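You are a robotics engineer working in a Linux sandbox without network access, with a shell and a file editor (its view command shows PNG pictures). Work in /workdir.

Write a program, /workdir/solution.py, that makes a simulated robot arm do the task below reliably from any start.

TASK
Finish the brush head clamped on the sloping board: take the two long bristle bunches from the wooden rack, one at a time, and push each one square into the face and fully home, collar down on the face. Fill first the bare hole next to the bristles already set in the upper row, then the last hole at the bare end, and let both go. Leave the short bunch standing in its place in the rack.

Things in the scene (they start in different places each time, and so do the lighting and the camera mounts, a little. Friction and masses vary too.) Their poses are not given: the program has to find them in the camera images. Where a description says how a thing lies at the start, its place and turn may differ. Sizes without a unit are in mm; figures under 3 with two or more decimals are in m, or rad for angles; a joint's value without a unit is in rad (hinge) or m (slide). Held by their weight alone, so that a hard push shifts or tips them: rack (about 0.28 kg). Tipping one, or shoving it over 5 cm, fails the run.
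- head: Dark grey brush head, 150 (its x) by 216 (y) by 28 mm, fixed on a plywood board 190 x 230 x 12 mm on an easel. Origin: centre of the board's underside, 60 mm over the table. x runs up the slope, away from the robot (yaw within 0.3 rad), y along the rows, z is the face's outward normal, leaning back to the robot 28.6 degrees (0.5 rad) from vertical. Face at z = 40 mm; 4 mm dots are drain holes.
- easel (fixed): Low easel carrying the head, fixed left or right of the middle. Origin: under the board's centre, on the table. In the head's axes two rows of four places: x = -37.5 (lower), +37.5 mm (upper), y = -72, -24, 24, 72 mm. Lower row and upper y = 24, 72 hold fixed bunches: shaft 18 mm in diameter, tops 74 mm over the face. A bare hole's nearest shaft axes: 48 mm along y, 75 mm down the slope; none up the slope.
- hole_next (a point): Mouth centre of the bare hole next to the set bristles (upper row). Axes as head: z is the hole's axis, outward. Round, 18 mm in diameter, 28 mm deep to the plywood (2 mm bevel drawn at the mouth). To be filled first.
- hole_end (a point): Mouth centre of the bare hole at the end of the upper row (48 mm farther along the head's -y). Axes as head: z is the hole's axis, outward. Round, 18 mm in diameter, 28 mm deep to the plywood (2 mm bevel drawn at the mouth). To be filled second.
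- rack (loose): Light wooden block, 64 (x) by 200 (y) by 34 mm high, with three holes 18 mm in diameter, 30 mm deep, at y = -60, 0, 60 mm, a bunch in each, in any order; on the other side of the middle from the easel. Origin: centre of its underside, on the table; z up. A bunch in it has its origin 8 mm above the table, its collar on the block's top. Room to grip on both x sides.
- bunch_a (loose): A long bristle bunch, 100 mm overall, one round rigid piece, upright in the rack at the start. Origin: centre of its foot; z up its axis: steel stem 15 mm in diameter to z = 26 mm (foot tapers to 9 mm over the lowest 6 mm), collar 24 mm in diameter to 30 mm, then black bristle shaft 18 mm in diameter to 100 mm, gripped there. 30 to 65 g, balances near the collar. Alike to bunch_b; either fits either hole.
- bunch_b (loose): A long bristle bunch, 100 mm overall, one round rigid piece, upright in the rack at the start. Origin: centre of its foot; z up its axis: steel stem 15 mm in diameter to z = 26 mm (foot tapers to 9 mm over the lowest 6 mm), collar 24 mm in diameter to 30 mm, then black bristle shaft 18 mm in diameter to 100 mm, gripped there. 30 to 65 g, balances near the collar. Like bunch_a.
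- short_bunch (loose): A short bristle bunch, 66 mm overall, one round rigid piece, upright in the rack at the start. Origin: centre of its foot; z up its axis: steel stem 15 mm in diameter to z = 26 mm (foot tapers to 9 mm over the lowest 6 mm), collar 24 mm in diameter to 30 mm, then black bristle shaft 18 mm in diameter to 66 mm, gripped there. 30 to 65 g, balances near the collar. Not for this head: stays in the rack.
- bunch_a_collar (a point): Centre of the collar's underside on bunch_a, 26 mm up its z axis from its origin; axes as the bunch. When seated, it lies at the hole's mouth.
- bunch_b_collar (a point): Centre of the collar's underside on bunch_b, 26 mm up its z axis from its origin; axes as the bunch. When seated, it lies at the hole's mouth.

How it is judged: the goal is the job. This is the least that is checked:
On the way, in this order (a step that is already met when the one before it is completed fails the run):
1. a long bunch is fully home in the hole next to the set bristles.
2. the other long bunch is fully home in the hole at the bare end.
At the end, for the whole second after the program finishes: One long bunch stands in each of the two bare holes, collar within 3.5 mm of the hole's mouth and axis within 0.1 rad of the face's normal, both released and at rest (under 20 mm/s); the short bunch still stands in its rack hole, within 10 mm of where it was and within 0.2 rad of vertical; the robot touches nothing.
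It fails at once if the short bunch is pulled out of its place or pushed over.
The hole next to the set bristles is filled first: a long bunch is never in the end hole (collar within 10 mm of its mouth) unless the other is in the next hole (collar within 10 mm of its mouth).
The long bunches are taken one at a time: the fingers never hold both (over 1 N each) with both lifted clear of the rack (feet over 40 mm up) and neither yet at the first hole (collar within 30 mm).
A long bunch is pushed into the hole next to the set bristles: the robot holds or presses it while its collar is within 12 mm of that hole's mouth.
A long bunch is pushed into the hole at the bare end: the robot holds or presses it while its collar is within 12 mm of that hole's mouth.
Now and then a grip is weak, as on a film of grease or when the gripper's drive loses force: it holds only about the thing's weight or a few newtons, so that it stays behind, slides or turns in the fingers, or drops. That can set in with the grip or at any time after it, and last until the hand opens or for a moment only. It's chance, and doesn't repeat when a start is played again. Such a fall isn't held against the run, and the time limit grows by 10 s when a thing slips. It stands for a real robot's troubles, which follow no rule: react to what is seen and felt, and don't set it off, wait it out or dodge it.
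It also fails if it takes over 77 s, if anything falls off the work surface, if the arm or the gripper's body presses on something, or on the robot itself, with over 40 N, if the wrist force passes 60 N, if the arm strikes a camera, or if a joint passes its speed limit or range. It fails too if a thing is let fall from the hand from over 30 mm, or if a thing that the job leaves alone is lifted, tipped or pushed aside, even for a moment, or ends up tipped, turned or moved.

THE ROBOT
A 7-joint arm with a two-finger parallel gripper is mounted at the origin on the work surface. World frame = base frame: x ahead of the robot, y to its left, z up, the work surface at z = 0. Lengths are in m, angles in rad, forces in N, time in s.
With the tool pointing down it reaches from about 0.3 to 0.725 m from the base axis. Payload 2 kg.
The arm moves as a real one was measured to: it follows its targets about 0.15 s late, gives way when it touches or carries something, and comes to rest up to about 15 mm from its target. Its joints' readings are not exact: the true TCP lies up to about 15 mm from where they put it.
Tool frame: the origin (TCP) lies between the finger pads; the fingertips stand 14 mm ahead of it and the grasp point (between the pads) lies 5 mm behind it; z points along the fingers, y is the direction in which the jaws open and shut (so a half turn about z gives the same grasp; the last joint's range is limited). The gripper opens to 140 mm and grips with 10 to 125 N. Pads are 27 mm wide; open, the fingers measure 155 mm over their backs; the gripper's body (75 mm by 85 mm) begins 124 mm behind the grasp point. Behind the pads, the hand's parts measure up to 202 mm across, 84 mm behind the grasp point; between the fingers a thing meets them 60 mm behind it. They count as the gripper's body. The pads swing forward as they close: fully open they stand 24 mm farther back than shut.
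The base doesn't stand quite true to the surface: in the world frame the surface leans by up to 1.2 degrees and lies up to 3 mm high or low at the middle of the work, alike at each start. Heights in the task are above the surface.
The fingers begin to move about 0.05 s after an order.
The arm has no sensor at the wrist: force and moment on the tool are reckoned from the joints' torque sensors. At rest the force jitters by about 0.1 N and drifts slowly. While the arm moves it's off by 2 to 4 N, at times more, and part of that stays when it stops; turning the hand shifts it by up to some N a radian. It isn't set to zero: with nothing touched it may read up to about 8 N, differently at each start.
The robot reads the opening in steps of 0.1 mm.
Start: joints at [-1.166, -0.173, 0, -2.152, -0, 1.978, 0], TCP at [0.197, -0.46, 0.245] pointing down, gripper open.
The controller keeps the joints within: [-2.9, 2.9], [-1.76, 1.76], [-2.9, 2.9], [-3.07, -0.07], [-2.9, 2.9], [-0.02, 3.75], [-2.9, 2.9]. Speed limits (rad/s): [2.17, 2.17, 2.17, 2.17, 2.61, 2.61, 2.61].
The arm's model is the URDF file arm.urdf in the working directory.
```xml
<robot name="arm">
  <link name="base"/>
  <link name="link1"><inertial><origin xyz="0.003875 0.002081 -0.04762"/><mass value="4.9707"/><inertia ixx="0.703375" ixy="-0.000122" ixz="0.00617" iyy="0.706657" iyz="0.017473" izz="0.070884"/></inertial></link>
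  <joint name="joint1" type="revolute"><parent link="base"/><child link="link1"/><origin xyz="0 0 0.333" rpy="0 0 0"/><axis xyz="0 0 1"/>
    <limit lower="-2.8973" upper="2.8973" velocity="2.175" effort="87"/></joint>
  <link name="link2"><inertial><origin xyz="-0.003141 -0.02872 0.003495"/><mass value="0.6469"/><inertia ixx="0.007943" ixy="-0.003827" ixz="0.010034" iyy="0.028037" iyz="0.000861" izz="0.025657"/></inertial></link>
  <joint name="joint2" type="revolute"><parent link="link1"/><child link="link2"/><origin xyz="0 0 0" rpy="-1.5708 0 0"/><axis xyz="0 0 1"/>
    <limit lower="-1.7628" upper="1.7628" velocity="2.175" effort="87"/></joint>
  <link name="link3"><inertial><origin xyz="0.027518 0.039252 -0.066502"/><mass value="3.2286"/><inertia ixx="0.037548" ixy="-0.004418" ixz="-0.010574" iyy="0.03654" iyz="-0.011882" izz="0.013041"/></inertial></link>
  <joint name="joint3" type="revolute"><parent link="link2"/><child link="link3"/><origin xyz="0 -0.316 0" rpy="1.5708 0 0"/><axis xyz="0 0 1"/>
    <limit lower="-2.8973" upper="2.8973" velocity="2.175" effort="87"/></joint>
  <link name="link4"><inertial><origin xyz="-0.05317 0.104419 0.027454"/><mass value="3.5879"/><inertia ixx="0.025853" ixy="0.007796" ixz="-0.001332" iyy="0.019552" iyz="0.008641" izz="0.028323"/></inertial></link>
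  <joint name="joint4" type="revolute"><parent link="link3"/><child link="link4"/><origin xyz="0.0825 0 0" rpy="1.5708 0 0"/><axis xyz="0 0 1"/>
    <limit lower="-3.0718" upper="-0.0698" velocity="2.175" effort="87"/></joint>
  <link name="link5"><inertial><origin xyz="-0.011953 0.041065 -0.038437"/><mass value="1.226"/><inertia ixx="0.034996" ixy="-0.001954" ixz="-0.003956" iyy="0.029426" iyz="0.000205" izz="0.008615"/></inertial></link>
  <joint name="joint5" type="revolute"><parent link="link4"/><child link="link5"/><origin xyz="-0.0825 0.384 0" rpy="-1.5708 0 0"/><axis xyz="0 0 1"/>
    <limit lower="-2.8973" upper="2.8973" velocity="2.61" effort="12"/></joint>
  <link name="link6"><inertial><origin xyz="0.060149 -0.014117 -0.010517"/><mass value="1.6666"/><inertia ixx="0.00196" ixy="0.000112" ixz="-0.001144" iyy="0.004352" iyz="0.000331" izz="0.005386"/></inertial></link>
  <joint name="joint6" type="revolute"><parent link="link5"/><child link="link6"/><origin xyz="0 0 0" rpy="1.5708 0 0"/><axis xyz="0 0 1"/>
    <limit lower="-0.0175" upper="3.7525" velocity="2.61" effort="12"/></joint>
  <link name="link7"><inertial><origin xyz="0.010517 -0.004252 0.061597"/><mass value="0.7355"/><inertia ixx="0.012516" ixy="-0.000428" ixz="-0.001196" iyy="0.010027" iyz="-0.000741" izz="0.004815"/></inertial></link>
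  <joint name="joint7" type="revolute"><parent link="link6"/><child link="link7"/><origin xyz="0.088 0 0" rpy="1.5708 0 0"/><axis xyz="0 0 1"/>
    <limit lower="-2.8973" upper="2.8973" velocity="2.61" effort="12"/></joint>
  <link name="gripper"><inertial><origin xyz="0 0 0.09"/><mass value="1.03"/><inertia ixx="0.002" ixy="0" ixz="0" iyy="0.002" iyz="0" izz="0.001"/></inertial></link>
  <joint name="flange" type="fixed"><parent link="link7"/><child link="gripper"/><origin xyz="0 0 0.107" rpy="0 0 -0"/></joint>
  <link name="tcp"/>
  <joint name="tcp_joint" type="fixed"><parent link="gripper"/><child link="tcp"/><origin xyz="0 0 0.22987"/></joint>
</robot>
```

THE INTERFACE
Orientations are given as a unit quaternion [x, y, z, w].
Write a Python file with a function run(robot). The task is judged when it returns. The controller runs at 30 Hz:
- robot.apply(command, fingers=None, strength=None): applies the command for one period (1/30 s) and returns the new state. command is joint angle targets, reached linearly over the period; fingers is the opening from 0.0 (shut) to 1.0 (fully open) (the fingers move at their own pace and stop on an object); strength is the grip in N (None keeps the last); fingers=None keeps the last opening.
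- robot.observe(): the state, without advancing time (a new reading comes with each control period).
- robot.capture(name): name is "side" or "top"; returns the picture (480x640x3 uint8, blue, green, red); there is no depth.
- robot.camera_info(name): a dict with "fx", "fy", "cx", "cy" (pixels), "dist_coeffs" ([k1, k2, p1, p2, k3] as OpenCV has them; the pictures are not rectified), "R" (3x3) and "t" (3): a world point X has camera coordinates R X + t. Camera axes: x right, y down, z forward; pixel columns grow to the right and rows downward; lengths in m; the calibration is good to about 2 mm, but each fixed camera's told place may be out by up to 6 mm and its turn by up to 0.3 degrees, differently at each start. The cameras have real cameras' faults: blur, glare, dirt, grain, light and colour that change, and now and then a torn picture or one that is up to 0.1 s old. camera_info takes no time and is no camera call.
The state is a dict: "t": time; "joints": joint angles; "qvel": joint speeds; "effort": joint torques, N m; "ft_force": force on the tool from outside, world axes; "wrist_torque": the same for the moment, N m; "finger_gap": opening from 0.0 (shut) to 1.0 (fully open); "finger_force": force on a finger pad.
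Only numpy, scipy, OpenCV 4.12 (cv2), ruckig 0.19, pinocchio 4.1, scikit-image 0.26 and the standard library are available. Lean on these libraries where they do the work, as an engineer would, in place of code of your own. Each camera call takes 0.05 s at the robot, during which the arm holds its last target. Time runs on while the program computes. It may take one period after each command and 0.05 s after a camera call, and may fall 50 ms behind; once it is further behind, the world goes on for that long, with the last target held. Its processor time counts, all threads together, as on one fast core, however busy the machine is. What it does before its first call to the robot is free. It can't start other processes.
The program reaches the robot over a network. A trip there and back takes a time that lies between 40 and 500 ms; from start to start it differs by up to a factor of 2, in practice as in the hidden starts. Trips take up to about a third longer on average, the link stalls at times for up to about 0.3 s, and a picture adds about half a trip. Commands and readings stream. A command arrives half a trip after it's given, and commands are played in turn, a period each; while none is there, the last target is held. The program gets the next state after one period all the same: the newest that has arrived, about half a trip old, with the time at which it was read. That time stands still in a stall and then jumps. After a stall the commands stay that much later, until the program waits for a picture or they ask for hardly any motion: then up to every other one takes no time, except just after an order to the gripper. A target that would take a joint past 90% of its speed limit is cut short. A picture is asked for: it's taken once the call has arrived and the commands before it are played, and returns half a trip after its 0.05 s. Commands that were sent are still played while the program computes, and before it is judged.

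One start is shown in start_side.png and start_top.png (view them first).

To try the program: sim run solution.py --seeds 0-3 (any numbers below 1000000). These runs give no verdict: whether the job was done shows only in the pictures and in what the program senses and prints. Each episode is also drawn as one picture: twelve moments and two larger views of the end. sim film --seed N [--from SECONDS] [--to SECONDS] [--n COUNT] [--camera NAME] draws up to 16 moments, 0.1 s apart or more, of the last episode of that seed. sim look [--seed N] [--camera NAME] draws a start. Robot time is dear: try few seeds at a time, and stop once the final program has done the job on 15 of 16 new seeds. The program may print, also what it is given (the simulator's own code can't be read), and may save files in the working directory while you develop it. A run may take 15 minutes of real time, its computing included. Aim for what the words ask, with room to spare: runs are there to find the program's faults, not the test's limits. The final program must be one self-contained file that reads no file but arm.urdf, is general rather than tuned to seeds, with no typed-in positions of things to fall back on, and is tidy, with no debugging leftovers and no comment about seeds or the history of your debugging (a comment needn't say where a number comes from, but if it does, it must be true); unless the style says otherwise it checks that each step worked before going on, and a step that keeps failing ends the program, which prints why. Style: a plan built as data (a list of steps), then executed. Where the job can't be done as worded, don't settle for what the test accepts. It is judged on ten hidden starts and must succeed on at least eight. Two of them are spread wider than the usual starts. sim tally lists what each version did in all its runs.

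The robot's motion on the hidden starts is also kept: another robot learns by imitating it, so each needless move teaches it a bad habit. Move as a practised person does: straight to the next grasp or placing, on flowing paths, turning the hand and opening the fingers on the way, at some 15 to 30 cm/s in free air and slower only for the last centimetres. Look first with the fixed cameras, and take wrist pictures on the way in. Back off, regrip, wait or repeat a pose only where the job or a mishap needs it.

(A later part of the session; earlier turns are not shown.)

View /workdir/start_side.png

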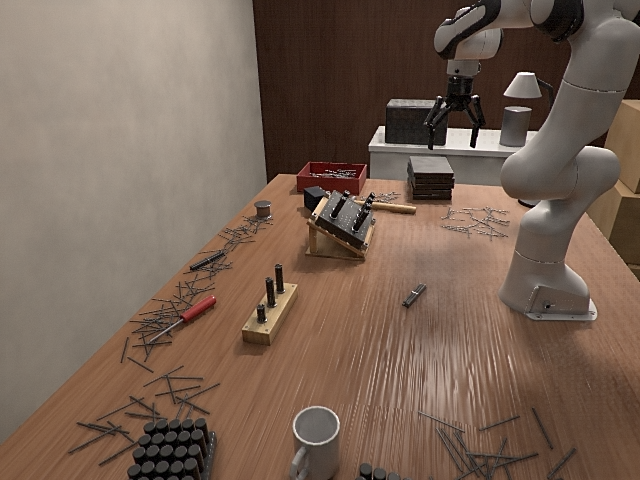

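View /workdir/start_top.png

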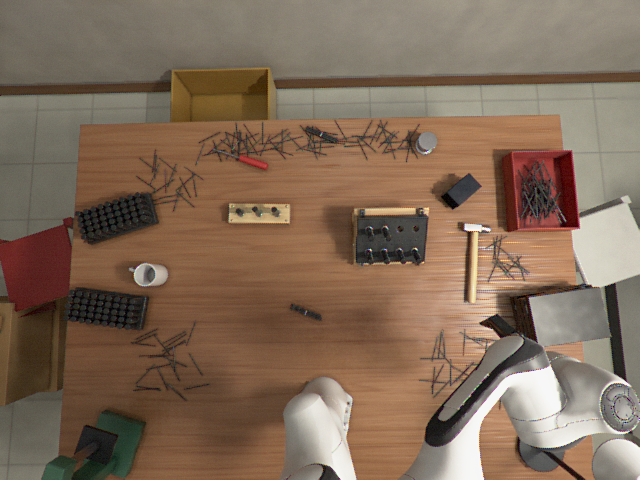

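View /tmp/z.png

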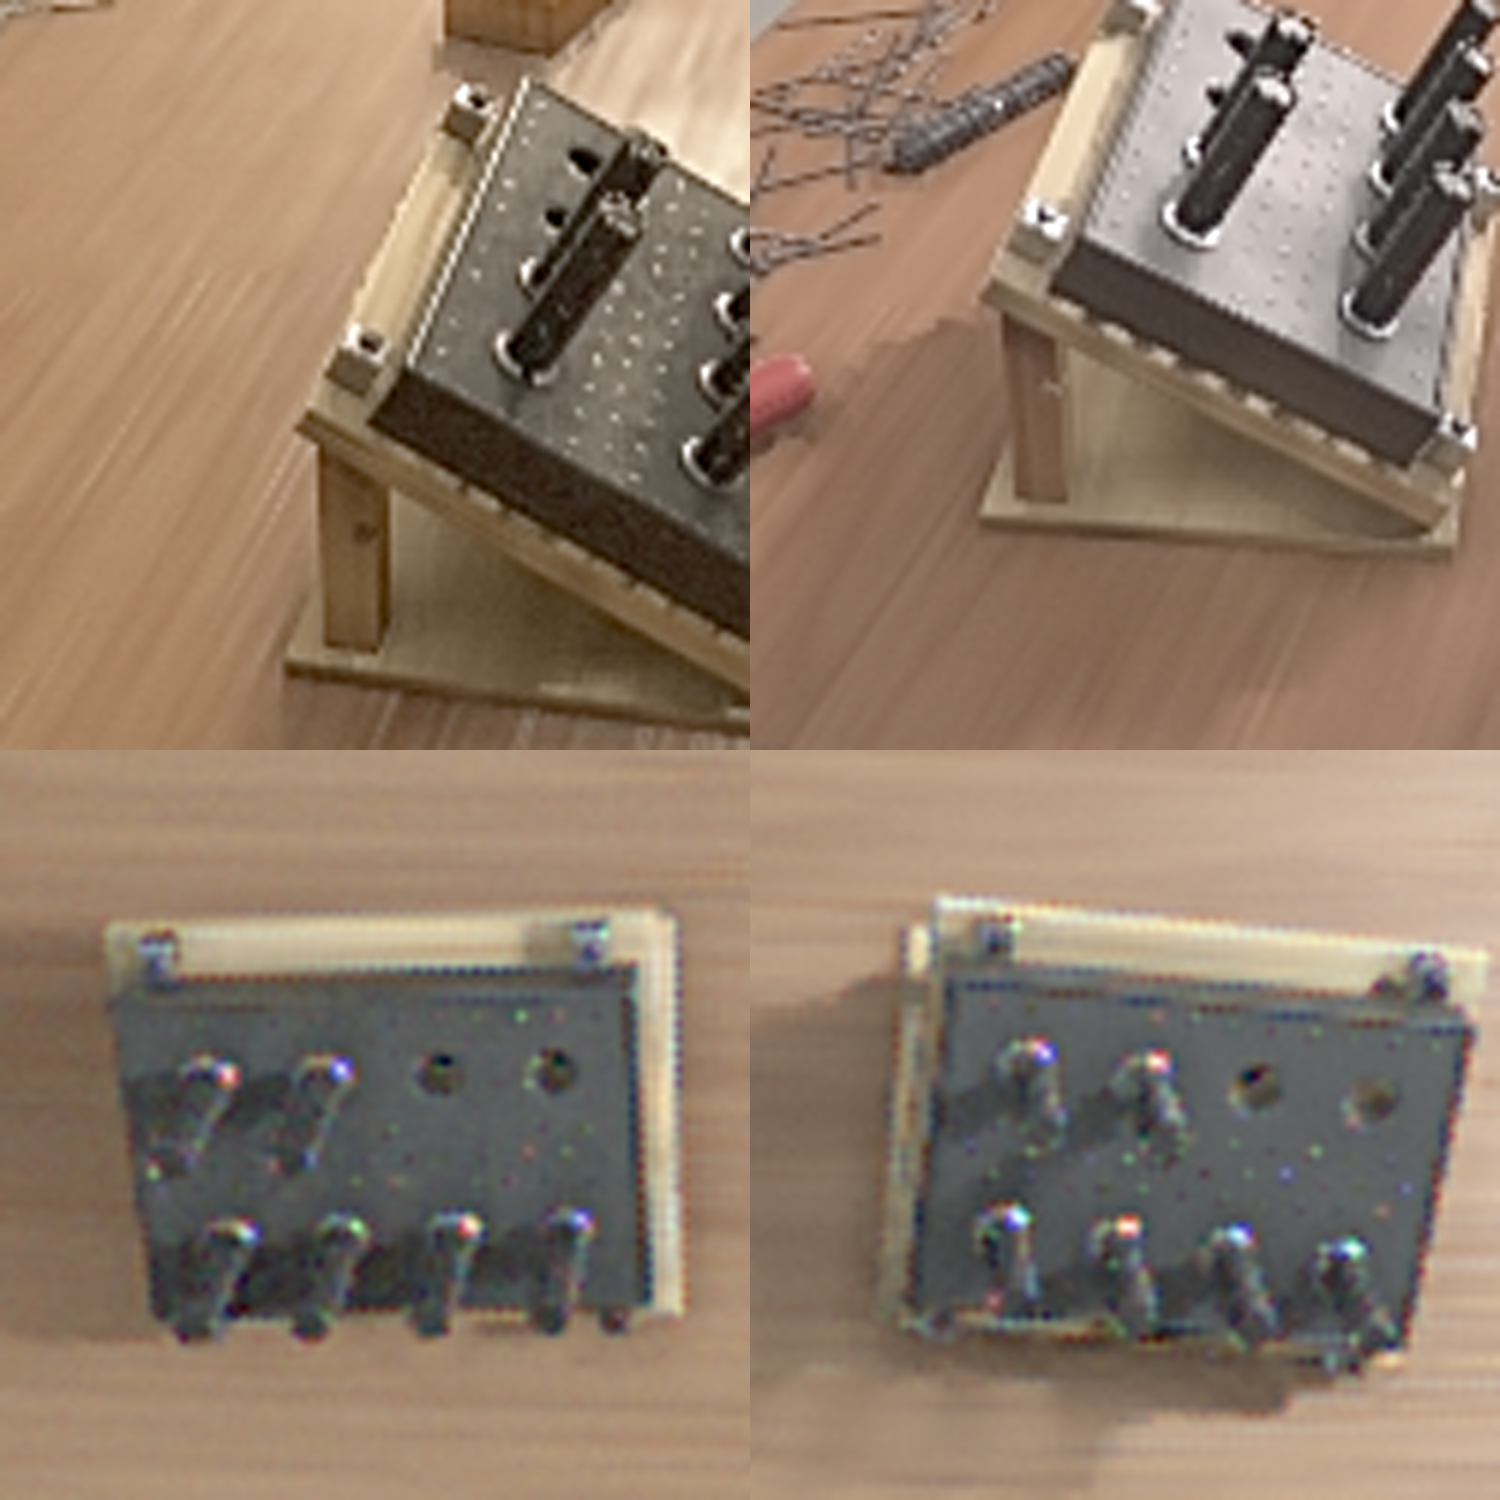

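```bash
cd /workdir; mkdir -p dev; cat > dev/v1.py <<'E'
import cv2, numpy as np
from collections import namedtuple
from scipy.spatial.transform import Rotation
import pinocchio as pin
cv2.setNumThreads(1)
X,Y,Z=np.eye(3)
def turn(v): return pin.exp3(np.asarray(v,float))
def frame(R=np.eye(3),p=(0,0,0)): return pin.SE3(np.array(R,float),np.array(p,float))
def moved(T,P): return P@T.rotation.T+T.translation

class Camera:
    def __init__(s,info):
        s.K=np.array([[info['fx'],0,info['cx']],[0,info['fy'],info['cy']],[0,0,1.]])
        s.dist=np.array(info['dist_coeffs'],float); s.R=np.array(info['R']); s.t=np.array(info['t'])
        s.rvec=cv2.Rodrigues(s.R)[0]; s.centre=-s.R.T@s.t
    def project(s,P):
        P=np.asarray(P,float)
        return cv2.projectPoints(P.reshape(-1,3),s.rvec,s.t,s.K,s.dist)[0].reshape(P.shape[:-1]+(2,))
    def flow(s,p):
        return cv2.projectPoints(np.reshape(p,(1,3)),s.rvec,s.t,s.K,s.dist)[1][:,3:6]@s.R
    def on_plane(s,px,z):
        d=s.R.T@np.append(cv2.undistortPoints(np.array([[px]],float),s.K,s.dist).ravel(),1)
        return s.centre+d*(z-s.centre[2])/d[2]

Part=namedtuple('Part','paint points normal')
def ring(c,r,z):
    a=np.linspace(0,2*np.pi,12,endpoint=False); r=r*1.012
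    return np.c_[c[0]+r*np.cos(a),c[1]+r*np.sin(a),np.full(12,z)]
def rod(paint,c,r,z0,z1): return [Part(paint,np.r_[ring(c,r,z0),ring(c,r,z1)],None)]
def block(paint,size,z0,z1,c=(0,0)):
    P=np.array([[c[0]+i*size[0]/2,c[1]+j*size[1]/2,z] for i in(-1,1) for j in(-1,1) for z in(z0,z1)])
    return [Part(f'{paint}{k}',P[P@n>(P@n).max()-1e-6],n) for k,n in enumerate((X,-X,Y,-Y,Z))]
def standing(c,z,top):
    return rod('collar',c,.012,z,z+.004)+rod('shaft',c,.009,z+.004,top)+rod('crown',c,.009,top,top)
SET=[(-.0375,y) for y in(-.072,-.024,.024,.072)]+[(.0375,.024),(.0375,.072)]
HOLES=[(.0375,-.024),(.0375,-.072)]
def head_shape(eye):
    P=block('board',(.19,.23),0,.012)+block('head',(.15,.216),.012,.04)
    for c in HOLES: P+=rod('hole',c,.010,.04,.04)
    for c in sorted(SET,key=lambda c:-np.hypot(*(eye[:2]-c))): P+=standing(c,.04,.114)
    return P
def rack_shape(eye,short):
    P=block('rack',(.064,.2),0,.034)
    for k in sorted(range(3),key=lambda k:-abs(eye[1]-.06*(k-1))): P+=standing((0,.06*(k-1)),.034,.074 if k==short else .108)
    return P
SS=4
def outline(cam,shape,T):
    eye=T.actInv(cam.centre)
    parts=[p for p in shape(eye) if p.normal is None or p.normal@(eye-p.points[0])>0]
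    px=cam.project(moved(T,np.concatenate([p.points for p in parts])))
    return list(zip([p.paint for p in parts],np.split(px,np.cumsum([len(p.points) for p in parts])[:-1])))
def raster(polys,values,corner,size,fill=0):
    im=np.full((size[1]*SS,size[0]*SS),fill,np.uint8)
    for paint,px in polys:
        q=np.rint(((px-corner+.5)*SS-.5)*16).astype(np.int32)
        cv2.fillConvexPoly(im,cv2.convexHull(q),values[paint],cv2.LINE_8,4)
    return im
def soften(im,blur=.7):
    return cv2.GaussianBlur(cv2.resize(im,None,fx=1/SS,fy=1/SS,interpolation=cv2.INTER_AREA).astype(np.float32),(5,5),blur)/255
def layers(polys,corner,size,paints):
    lab=raster(polys,{p:k+1 for k,p in enumerate(paints)},corner,size)
    return np.dstack([soften(cv2.compare(lab,k,cv2.CMP_EQ)) for k in range(len(paints)+1)])
def window(polys,margin):
    px=np.concatenate([q for _,q in polys]); lo=np.floor(px.min(0)).astype(int)-margin
    return lo,np.ceil(px.max(0)).astype(int)+margin+1-lo
def crop(img,corner,size):
    return cv2.getRectSubPix(img,tuple(int(v) for v in size),tuple(float(v) for v in corner+(size-1)/2),patchType=cv2.CV_32F)

TONE={'rack':.8,'boar':.75,'head':.25,'hole':.2,'coll':.45,'shaf':.1,'crow':.15}
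def head_pose(x,y,yaw): return frame(turn(yaw*Z)@turn(-.5*Y),(x,y,.06))
def rack_pose(x,y,yaw): return frame(turn(yaw*Z),(x,y,0))

def search(cam,img,shape,pose,z,yaws,avoid=None):
    step=.004
    gx,gy=np.arange(.18,.92,step),np.arange(-.58,.58,step)
    G=np.stack(np.meshgrid(gx[::8],gy[::8],[z],indexing='ij'),-1)[:,:,0]
    def warp(im,corner,G):
        m=(cam.project(G)-corner).astype(np.float32)
        return m
    pass
E
cat > dev/v2.py <<'E'
from v1 import *
def search(cam,img,shape,pose,yaws,ys,hidden=None):
    """coarse: correlate drawings with the top picture"""
    grey=np.log(cv2.GaussianBlur(img[...,1],(0,0),.8)+20)
    found=[]
    for y in ys:
        lo=cam.project([.82,y+.16,pose(0,0,0).translation[2]]); hi=cam.project([.28,y-.16,0])
        for yaw in yaws:
            T=pose(.55,y,yaw); polys=outline(cam,shape,T); corner,size=window(polys,5)
            tpl=soften(raster(polys,{p:int(255*TONE[p[:4]]) for p,_ in polys},corner,size,128),1.)
            body=(tpl*0+soften(raster(polys,{p:255 for p,_ in polys},corner,size))>.1).astype(np.uint8)
            mask=cv2.dilate(body,np.ones((9,9),np.uint8)).astype(np.float32)
            org=cam.project(T.translation)-corner
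            a=np.maximum(np.rint(lo-org).astype(int),0); b=np.rint(hi-org).astype(int)+size
            sc=cv2.matchTemplate(grey[a[1]:b[1],a[0]:b[0]],tpl,cv2.TM_CCOEFF_NORMED,mask=mask)
            _,best,_,at=cv2.minMaxLoc(np.nan_to_num(sc))
            p=cam.on_plane(a+at+org,T.translation[2])
            found.append((best,p[0],p[1],yaw))
    return sorted(found,reverse=True)
if __name__=='__main__':
    import pickle,time
    for s in range(18):
        d=pickle.load(open(f'../data/start{s}.pkl','rb'))
        cam=Camera(d['info']['top']); img=np.mean(d['img']['top'],0,dtype=np.float32)
        t=time.time()
        h=search(cam,img,head_shape,head_pose,np.arange(-.45,.46,.15),(-.2,.2))
        t1=time.time()
        side=-np.sign(h[0][2])
        r=search(cam,img,lambda e:rack_shape(e,None),rack_pose,np.arange(-1.5,1.6,.125),(side*.19,))
        far=[q for q in r if np.hypot(q[1]-r[0][1],q[2]-r[0][2])>.03][0]
        print(s,np.round(h[0],3),np.round(r[0],3),np.round(far[0],2),round(t1-t,2),round(time.time()-t1,2))
E
cd dev; python3 v2.py
```

```text
0 [ 0.68   0.441 -0.219 -0.3  ] [ 0.532  0.639  0.123 -0.25 ] 0.4 0.27 0.25
1 [0.649 0.572 0.282 0.3  ] [ 0.671  0.549 -0.059 -0.125] 0.51 0.18 0.24
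2 [ 0.69   0.607 -0.184 -0.3  ] [ 0.639  0.625  0.3   -0.375] 0.44 0.19 0.24
3 [ 0.852  0.441  0.209 -0.   ] [ 0.609  0.559 -0.28  -0.25 ] 0.38 0.17 0.24
4 [ 0.678  0.517 -0.222 -0.3  ] [ 0.552  0.576  0.063 -0.125] 0.32 0.21 0.23
5 [ 0.856  0.572  0.155 -0.15 ] [ 0.636  0.436 -0.071 -0.375] 0.44 0.21 0.26
6 [ 0.665  0.591 -0.302 -0.15 ] [0.486 0.434 0.254 0.25 ] 0.34 0.22 0.35
7 [ 0.807  0.442  0.143 -0.15 ] [ 0.614  0.545 -0.261  0.   ] 0.44 0.23 0.26
8 [ 0.755  0.54  -0.203  0.15 ] [0.647 0.537 0.179 0.   ] 0.34 0.19 0.31
9 [0.843 0.609 0.167 0.15 ] [ 0.625  0.472 -0.145  0.5  ] 0.46 0.27 0.34
10 [ 0.698  0.634 -0.103 -0.15 ] [0.681 0.443 0.22  0.75 ] 0.52 0.26 0.37
11 [ 0.675  0.471 -0.093 -0.45 ] [ 0.598  0.453  0.282 -0.5  ] 0.42 0.26 0.25
12 [ 0.733  0.603  0.162 -0.15 ] [ 0.616  0.427 -0.208 -0.125] 0.38 0.22 0.31
13 [ 0.847  0.503  0.154 -0.15 ] [ 0.705  0.522 -0.21  -0.5  ] 0.39 0.21 0.32
14 [0.742 0.588 0.273 0.15 ] [ 0.631  0.429 -0.269 -0.375] 0.38 0.27 0.36
15 [ 0.725  0.613 -0.171 -0.3  ] [ 0.799  0.606  0.175 -0.25 ] 0.42 0.24 0.33
16 [ 0.791  0.558  0.098 -0.15 ] [ 0.678  0.517 -0.137  0.625] 0.46 0.31 0.32
17 [ 0.701  0.547 -0.213 -0.   ] [0.619 0.47  0.272 0.125] 0.46 0.24 0.29
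```

```bash
cd /workdir/dev; cat > v3.py <<'E'
from v2 import *
def prep(imgs):
    return np.mean(imgs,0,dtype=np.float32)
class Patch:
    def __init__(s,cam,img,shape,T,cover=None):
        s.cam,s.img,s.shape,s.cover=cam,img,shape,cover
        s.shift=np.zeros(2)
        s.corner,s.size=window(outline(cam,shape,T),14)
        s.pix=cv2.GaussianBlur(crop(img,s.corner,s.size),(3,3),.5)
        s.free=np.ones(s.pix.shape[:2],bool)
        if cover: s.free=soften(raster(cover,{p:255 for p,_ in cover},s.corner,s.size),1.2)<.05
    def polys(s,T): return outline(s.cam,s.shape,T)
    def basis(s,T):
        polys=s.polys(T); s.paints=sorted({p for p,_ in polys})
        A=layers(polys,s.corner-s.shift,s.size,s.paints)
        m=(cv2.dilate((A[...,0]<.5).astype(np.uint8),np.ones((5,5),np.uint8))>0)&s.free
        return polys,A,m
    def align(s,T,r=9):
        _,A,m=s.basis(T); A,m=A[r:-r,r:-r],m[r:-r,r:-r]
        U,sv,_=np.linalg.svd(A[m],full_matrices=False)
        g=np.log(s.pix.mean(2)+20); g-=g.mean()
        def corr(im,v):
            t=np.zeros(m.shape,np.float32); t[m]=v
            return cv2.matchTemplate(im,t,cv2.TM_CCORR)
        tot=corr(g*g,1); ex=sum(corr(g,u)**2 for u in U.T[sv>1.])
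        sc=(tot-ex)/(tot-corr(g,1)**2/m.sum())
        s.shift+=np.array(cv2.minMaxLoc(sc)[2])-r
    def linearise(s,T,jac=True):
        polys,A,m=s.basis(T)
        I=s.pix.mean(2); a=A[m]; y=I[m]; w=np.ones(len(y))
        for _ in range(3):
            c=np.linalg.solve((a.T*w)@a+1e-2*np.eye(a.shape[1]),(a.T*w)@y+1e-2*y.mean())
            r=y-a@c; sig=1.5*np.median(abs(r))+1; w=1/(1+(r/(2.5*sig))**2)
        s.pred=A@c; s.m=m; s.res=r; s.sig=sig
        if not jac: return
        c=np.clip(np.rint(c),0,255).astype(int); val={p:int(v) for p,v in zip(s.paints,c[1:])}
        def paint(T):
            return 255*soften(raster([q for q in s.polys(T) if q[0] in val],val,s.corner-s.shift,s.size,int(c[0])))[m]
        gy,gx=np.gradient(s.pred); Js=-np.c_[gx[m],gy[m]]
        Jr=[(paint(frame(turn(.015*e)@T.rotation,T.translation))-paint(frame(turn(-.015*e)@T.rotation,T.translation)))/.03 for e in(X,Y,Z)]
        J=np.c_[Js@s.cam.flow(T.translation),np.array(Jr).T,Js]
        J=J-a@np.linalg.solve((a.T*w)@a+1e-2*np.eye(a.shape[1]),(a.T*w)@J)
        w=w/sig**2/6
        return (J.T*w)@J,(J.T*w)@r
def refine(patches,T0,its=6,tilt=.012):
    prior=1/np.array([.1,.1,.004,tilt,tilt,1,1.7,1.7,2,2])**2
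    x=np.zeros(10); T=T0
    for p in patches: p.align(T)
    for it in range(its):
        x[6:]=np.r_[patches[0].shift,patches[1].shift]
        H=np.diag(prior); g=-prior*x
        for k,p in enumerate(patches):
            h,b=p.linearise(T); i=np.r_[0:6,6+2*k,7+2*k]
            H[np.ix_(i,i)]+=h; g[i]+=b
        d=np.linalg.solve(H,g); x+=d
        T=frame(turn(x[3:6])@T0.rotation,T0.translation+x[:3])
        for k,p in enumerate(patches): p.shift=x[6+2*k:8+2*k].copy()
        if it==1:
            for p in patches: p.align(T,6)
    return T,x,np.sqrt(np.diag(np.linalg.inv(H))),d
def show(p,T,f=5):
    im=cv2.resize((255*(np.clip(p.pix,0,255)/255)**.7).astype(np.uint8),None,fx=f,fy=f,interpolation=cv2.INTER_CUBIC)
    for n,px in p.polys(T):
        if n in('collar','crown'): continue
        cv2.polylines(im,[cv2.convexHull(np.rint(((px+p.shift-p.corner+.5)*f-.5)*16).astype(np.int32))],True,(0,255,0),1,cv2.LINE_AA,4)
    return im
def sheet(ims,cols,path):
    h=max(i.shape[0] for i in ims); w=max(i.shape[1] for i in ims)
    ims=[cv2.copyMakeBorder(i,0,h-i.shape[0],0,w-i.shape[1],0) for i in ims]
    ims+=[ims[0]*0]*(-len(ims)%cols)
    cv2.imwrite(path,np.vstack([np.hstack(ims[i:i+cols]) for i in range(0,len(ims),cols)]))
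def survey(cams,imgs):
    h=search(cams[0],imgs[0],head_shape,head_pose,np.arange(-.45,.46,.15),(-.2,.2))[0]
    r=search(cams[0],imgs[0],lambda e:rack_shape(e,None),rack_pose,np.arange(-1.5,1.6,.125),(-np.sign(h[2])*.19,))[0]
    T=head_pose(*h[1:]); hp=[Patch(c,i,head_shape,T) for c,i in zip(cams,imgs)]
    H,xh,sh,dh=refine(hp,T)
    T=rack_pose(*r[1:])
    cover=[None,[(n,q+hp[1].shift) for n,q in hp[1].polys(H)] if h[2]>0 else None]
    rp=[Patch(c,i,lambda e:rack_shape(e,None),T,cv) for c,i,cv in zip(cams,imgs,cover)]
    T1,*_=refine(rp,T,3)
    cost=np.zeros((2,3))
    for j,p in enumerate(rp):
        p.shape=lambda e:rack_shape(e,None); _,A,m=p.basis(T1); y=p.pix.mean(2)[m]
        for k in range(3):
            p.shape=lambda e,k=k:rack_shape(e,k); a=p.basis(T1)[1][m]
            res=y-a@np.linalg.lstsq(a,y,rcond=1e-3)[0]; cost[j,k]=len(y)*np.log(np.mean(res**2))/2
    cost-=cost.min(1,keepdims=True); short=int(cost.sum(0).argmin())
    for p in rp: p.shape=lambda e:rack_shape(e,short)
    R,xr,sr,dr=refine(rp,frame(turn(np.arctan2(T1.rotation[1,0],T1.rotation[0,0])*Z),[*T1.translation[:2],0]),4)
    return H,hp,xh,R,rp,xr,short,cost,dh,dr
if __name__=='__main__':
    import pickle,time
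    np.set_printoptions(precision=1,suppress=True,linewidth=200)
    a=[];b=[];out=[]
    for s in range(18):
        d=pickle.load(open(f'../data/start{s}.pkl','rb'))
        cams=[Camera(d['info'][n]) for n in('top','side')]; imgs=[prep(d['img'][n]) for n in('top','side')]
        t=time.time()
        H,hp,xh,R,rp,xr,short,cost,dh,dr=survey(cams,imgs)
        print(s,'H',H.translation*1e3,xh[3:6]*1e3,xh[6:],'R',R.translation*1e3,xr[3:6]*1e3,xr[6:],short,cost.round().ravel(),round(time.time()-t,2))
        a+=[show(p,H,3) for p in hp]; b+=[show(p,R,3) for p in rp]
        out.append(np.r_[H.translation-[0,0,.06],xh[3:5],R.translation,xr[3:5]])
    sheet(a,6,'/tmp/a.png'); sheet(b,6,'/tmp/b.png')
    o=np.array(out); print(o.mean(0)*1e3,o.std(0)*1e3)
    P=np.r_[o[:,:3],o[:,5:8]]; print(np.linalg.lstsq(np.c_[np.ones(36),P[:,0]-.5,P[:,1]],P[:,2],rcond=None)[0]*1e3)
E
OMP_NUM_THREADS=1 python3 v3.py
```

View /tmp/a.png

View /tmp/b.png

```text
0 H [ 438.8 -220.4   57.7] [-6.2  1.9  9.9] [ 0.5 -1.1  1.3  2.3] R [632.  129.4  -1.9] [ 8.7  4.3 -0.9] [ 0.4 -1.5  1.4  1.7] 0 [  0.  66. 104.   0. 633. 647.] 1.46
1 H [571.3 280.1  60.2] [ 27.    0.5 -23.1] [ 0.   0.5 -0.5 -0.2] R [549.6 -66.9   0.7] [-14.3   9.5  -7.3] [-0.2  0.5 -0.5 -0.7] 2 [170. 167.   0. 390. 447.   0.] 1.32
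2 H [ 607.7 -164.3   60.8] [ 20.7 -30.1  63.3] [-0.4 -1.1  1.5 -0.5] R [622.5 298.3  -1.7] [ -6.3 -14.4   0.2] [ 0.8  0.1 -0.3  1. ] 2 [187. 211.   0. 689. 705.   0.] 1.26
3 H [444.1 208.6  58.2] [-7.   1.1 41.2] [ 0.6 -0.2  0.1  1.1] R [ 557.9 -273.3    0.5] [-4.1 -2.4  1.7] [-0.2 -0.   0.1 -0.5] 1 [154.   0. 162. 152.   0. 174.] 1.3
4 H [ 512.6 -209.7   58.1] [55.1  4.2 49.3] [ 0.8  2.3 -3.2  1.4] R [576.3  71.7  -1.6] [ 4.2 -9.9  2.1] [ 0.8  0.6 -0.7  1.1] 0 [  0.  77.  74.   0. 350. 321.] 1.27
5 H [572.4 155.7  59.3] [ 7.7 -2.2 17.5] [ 0.2 -0.  -0.   0.5] R [440.1 -72.3  -1.1] [ 6.2 -7.4  4.5] [ 0.5  0.5 -0.6  0.9] 1 [ 36.   0.  38. 784.   0. 878.] 1.33
6 H [ 600.2 -300.1   53.6] [-12.2   0.8  55.2] [ 2.2  2.1 -3.6  6. ] R [438.5 248.4  -1.9] [-17.9 -13.3   2.2] [ 0.9  0.6 -0.7  1.1] 2 [152. 165.   0. 268. 357.   0.] 1.32
7 H [445.4 143.5  57.6] [ -6.2  -1.8 -15.2] [ 0.9  0.4 -0.5  1.5] R [ 547.2 -256.2   -0.2] [ -7.8 -14.5  -0.6] [ 0.1  0.6 -0.8  0.1] 1 [157.   0. 159. 315.   0. 371.] 1.37
8 H [ 538.  -204.7   61. ] [ -2.6 -11.3  18.3] [-0.3 -0.1  0.1 -0.9] R [533.3 177.7   0.7] [-10.  -13.4  -2.8] [-0.4 -0.7  0.7 -0.4] 2 [122. 128.   0. 736. 893.   0.] 1.26
9 H [606.4 169.3  56.6] [-4.2  1.8 13.5] [ 1.  -1.2  0.9  2.5] R [ 471.5 -141.9   -2.6] [-20.2   5.3  -1.3] [ 0.9 -0.2 -0.1  2.4] 2 [ 77.  67.   0. 438. 463.   0.] 1.68
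10 H [ 619.2 -122.2   58.4] [ 27.4  14.  -22.9] [ 0.8  1.8 -2.4  1. ] R [446.8 220.3  -3. ] [-11.3  -9.5   4.7] [ 1.3  0.1 -0.3  1.9] 0 [  0. 164. 183.   0. 483. 501.] 1.44
11 H [ 467.6 -104.3   57.9] [-13.3  -0.1  12.9] [ 0.3 -3.4  4.   2.2] R [465.6 279.6  -0.8] [  0.3 -14.2   0.1] [ 0.7  2.4 -2.2  0.2] 0 [  0. 136. 168.   0. 512. 574.] 1.91
12 H [602.9 160.2  59.9] [ -8.4   2.1 -47.7] [ 0.1  0.3 -0.4  0. ] R [ 433.6 -205.6    0.3] [-1.4 10.8  0.7] [-0.   1.  -1.3 -0.4] 2 [111.  97.   0. 224. 233.   0.] 2.02
13 H [504.6 154.8  60.1] [-10.3 -25.1   8.6] [-0.2 -1.   1.1  0.1] R [ 517.6 -206.5    0.2] [ -5.4 -16.5   0.2] [-0.2 -0.9  1.2 -0.1] 2 [129. 127.   0. 658. 637.   0.] 1.86
14 H [591.2 270.1  60. ] [  2.  -20.3  67.2] [ 0.2  1.  -0.9 -0.2] R [ 435.2 -262.7    0.4] [  0.7 -10.7   1.6] [-0.1  0.7 -0.9 -0.4] 0 [  0. 226. 235.   0. 422. 433.] 1.71
15 H [ 632.8 -150.8   60.5] [ -9.5 -28.6  25.5] [ 0.6  4.4 -5.6 -1.6] R [601.7 175.1  -1.1] [-2.2  1.2 -1.4] [ 0.4 -0.3  0.2  0.9] 2 [ 349.  396.    0. 1032. 1040.    0.] 1.31
16 H [562.4 103.7  60.2] [ 8.8 -3.1 54.7] [ 0.1  1.  -1.1 -0.3] R [ 521.8 -137.3    0.1] [-7.9 -5.2 -2.2] [ 0.2  1.5 -1.9 -0.3] 1 [129.   0.  79. 639.   0. 581.] 1.32
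17 H [ 556.6 -192.    64.4] [ -4.5 -49.9 -27.9] [-1.5 -1.3  2.  -3.9] R [475.  264.8   1. ] [  2.1 -10.7  -3.1] [-0.3  1.1 -0.9 -0.7] 2 [175. 183.   0. 606. 616.   0.] 1.32
[548.6  -1.3  -0.9   3.6  -8.1 514.8  13.5  -0.7  -4.8  -6.2] [ 62.9 192.3   2.2  17.7  15.7  65.  207.    1.2   7.8   8.6]
[-0.8  1.9 -0.8]
```

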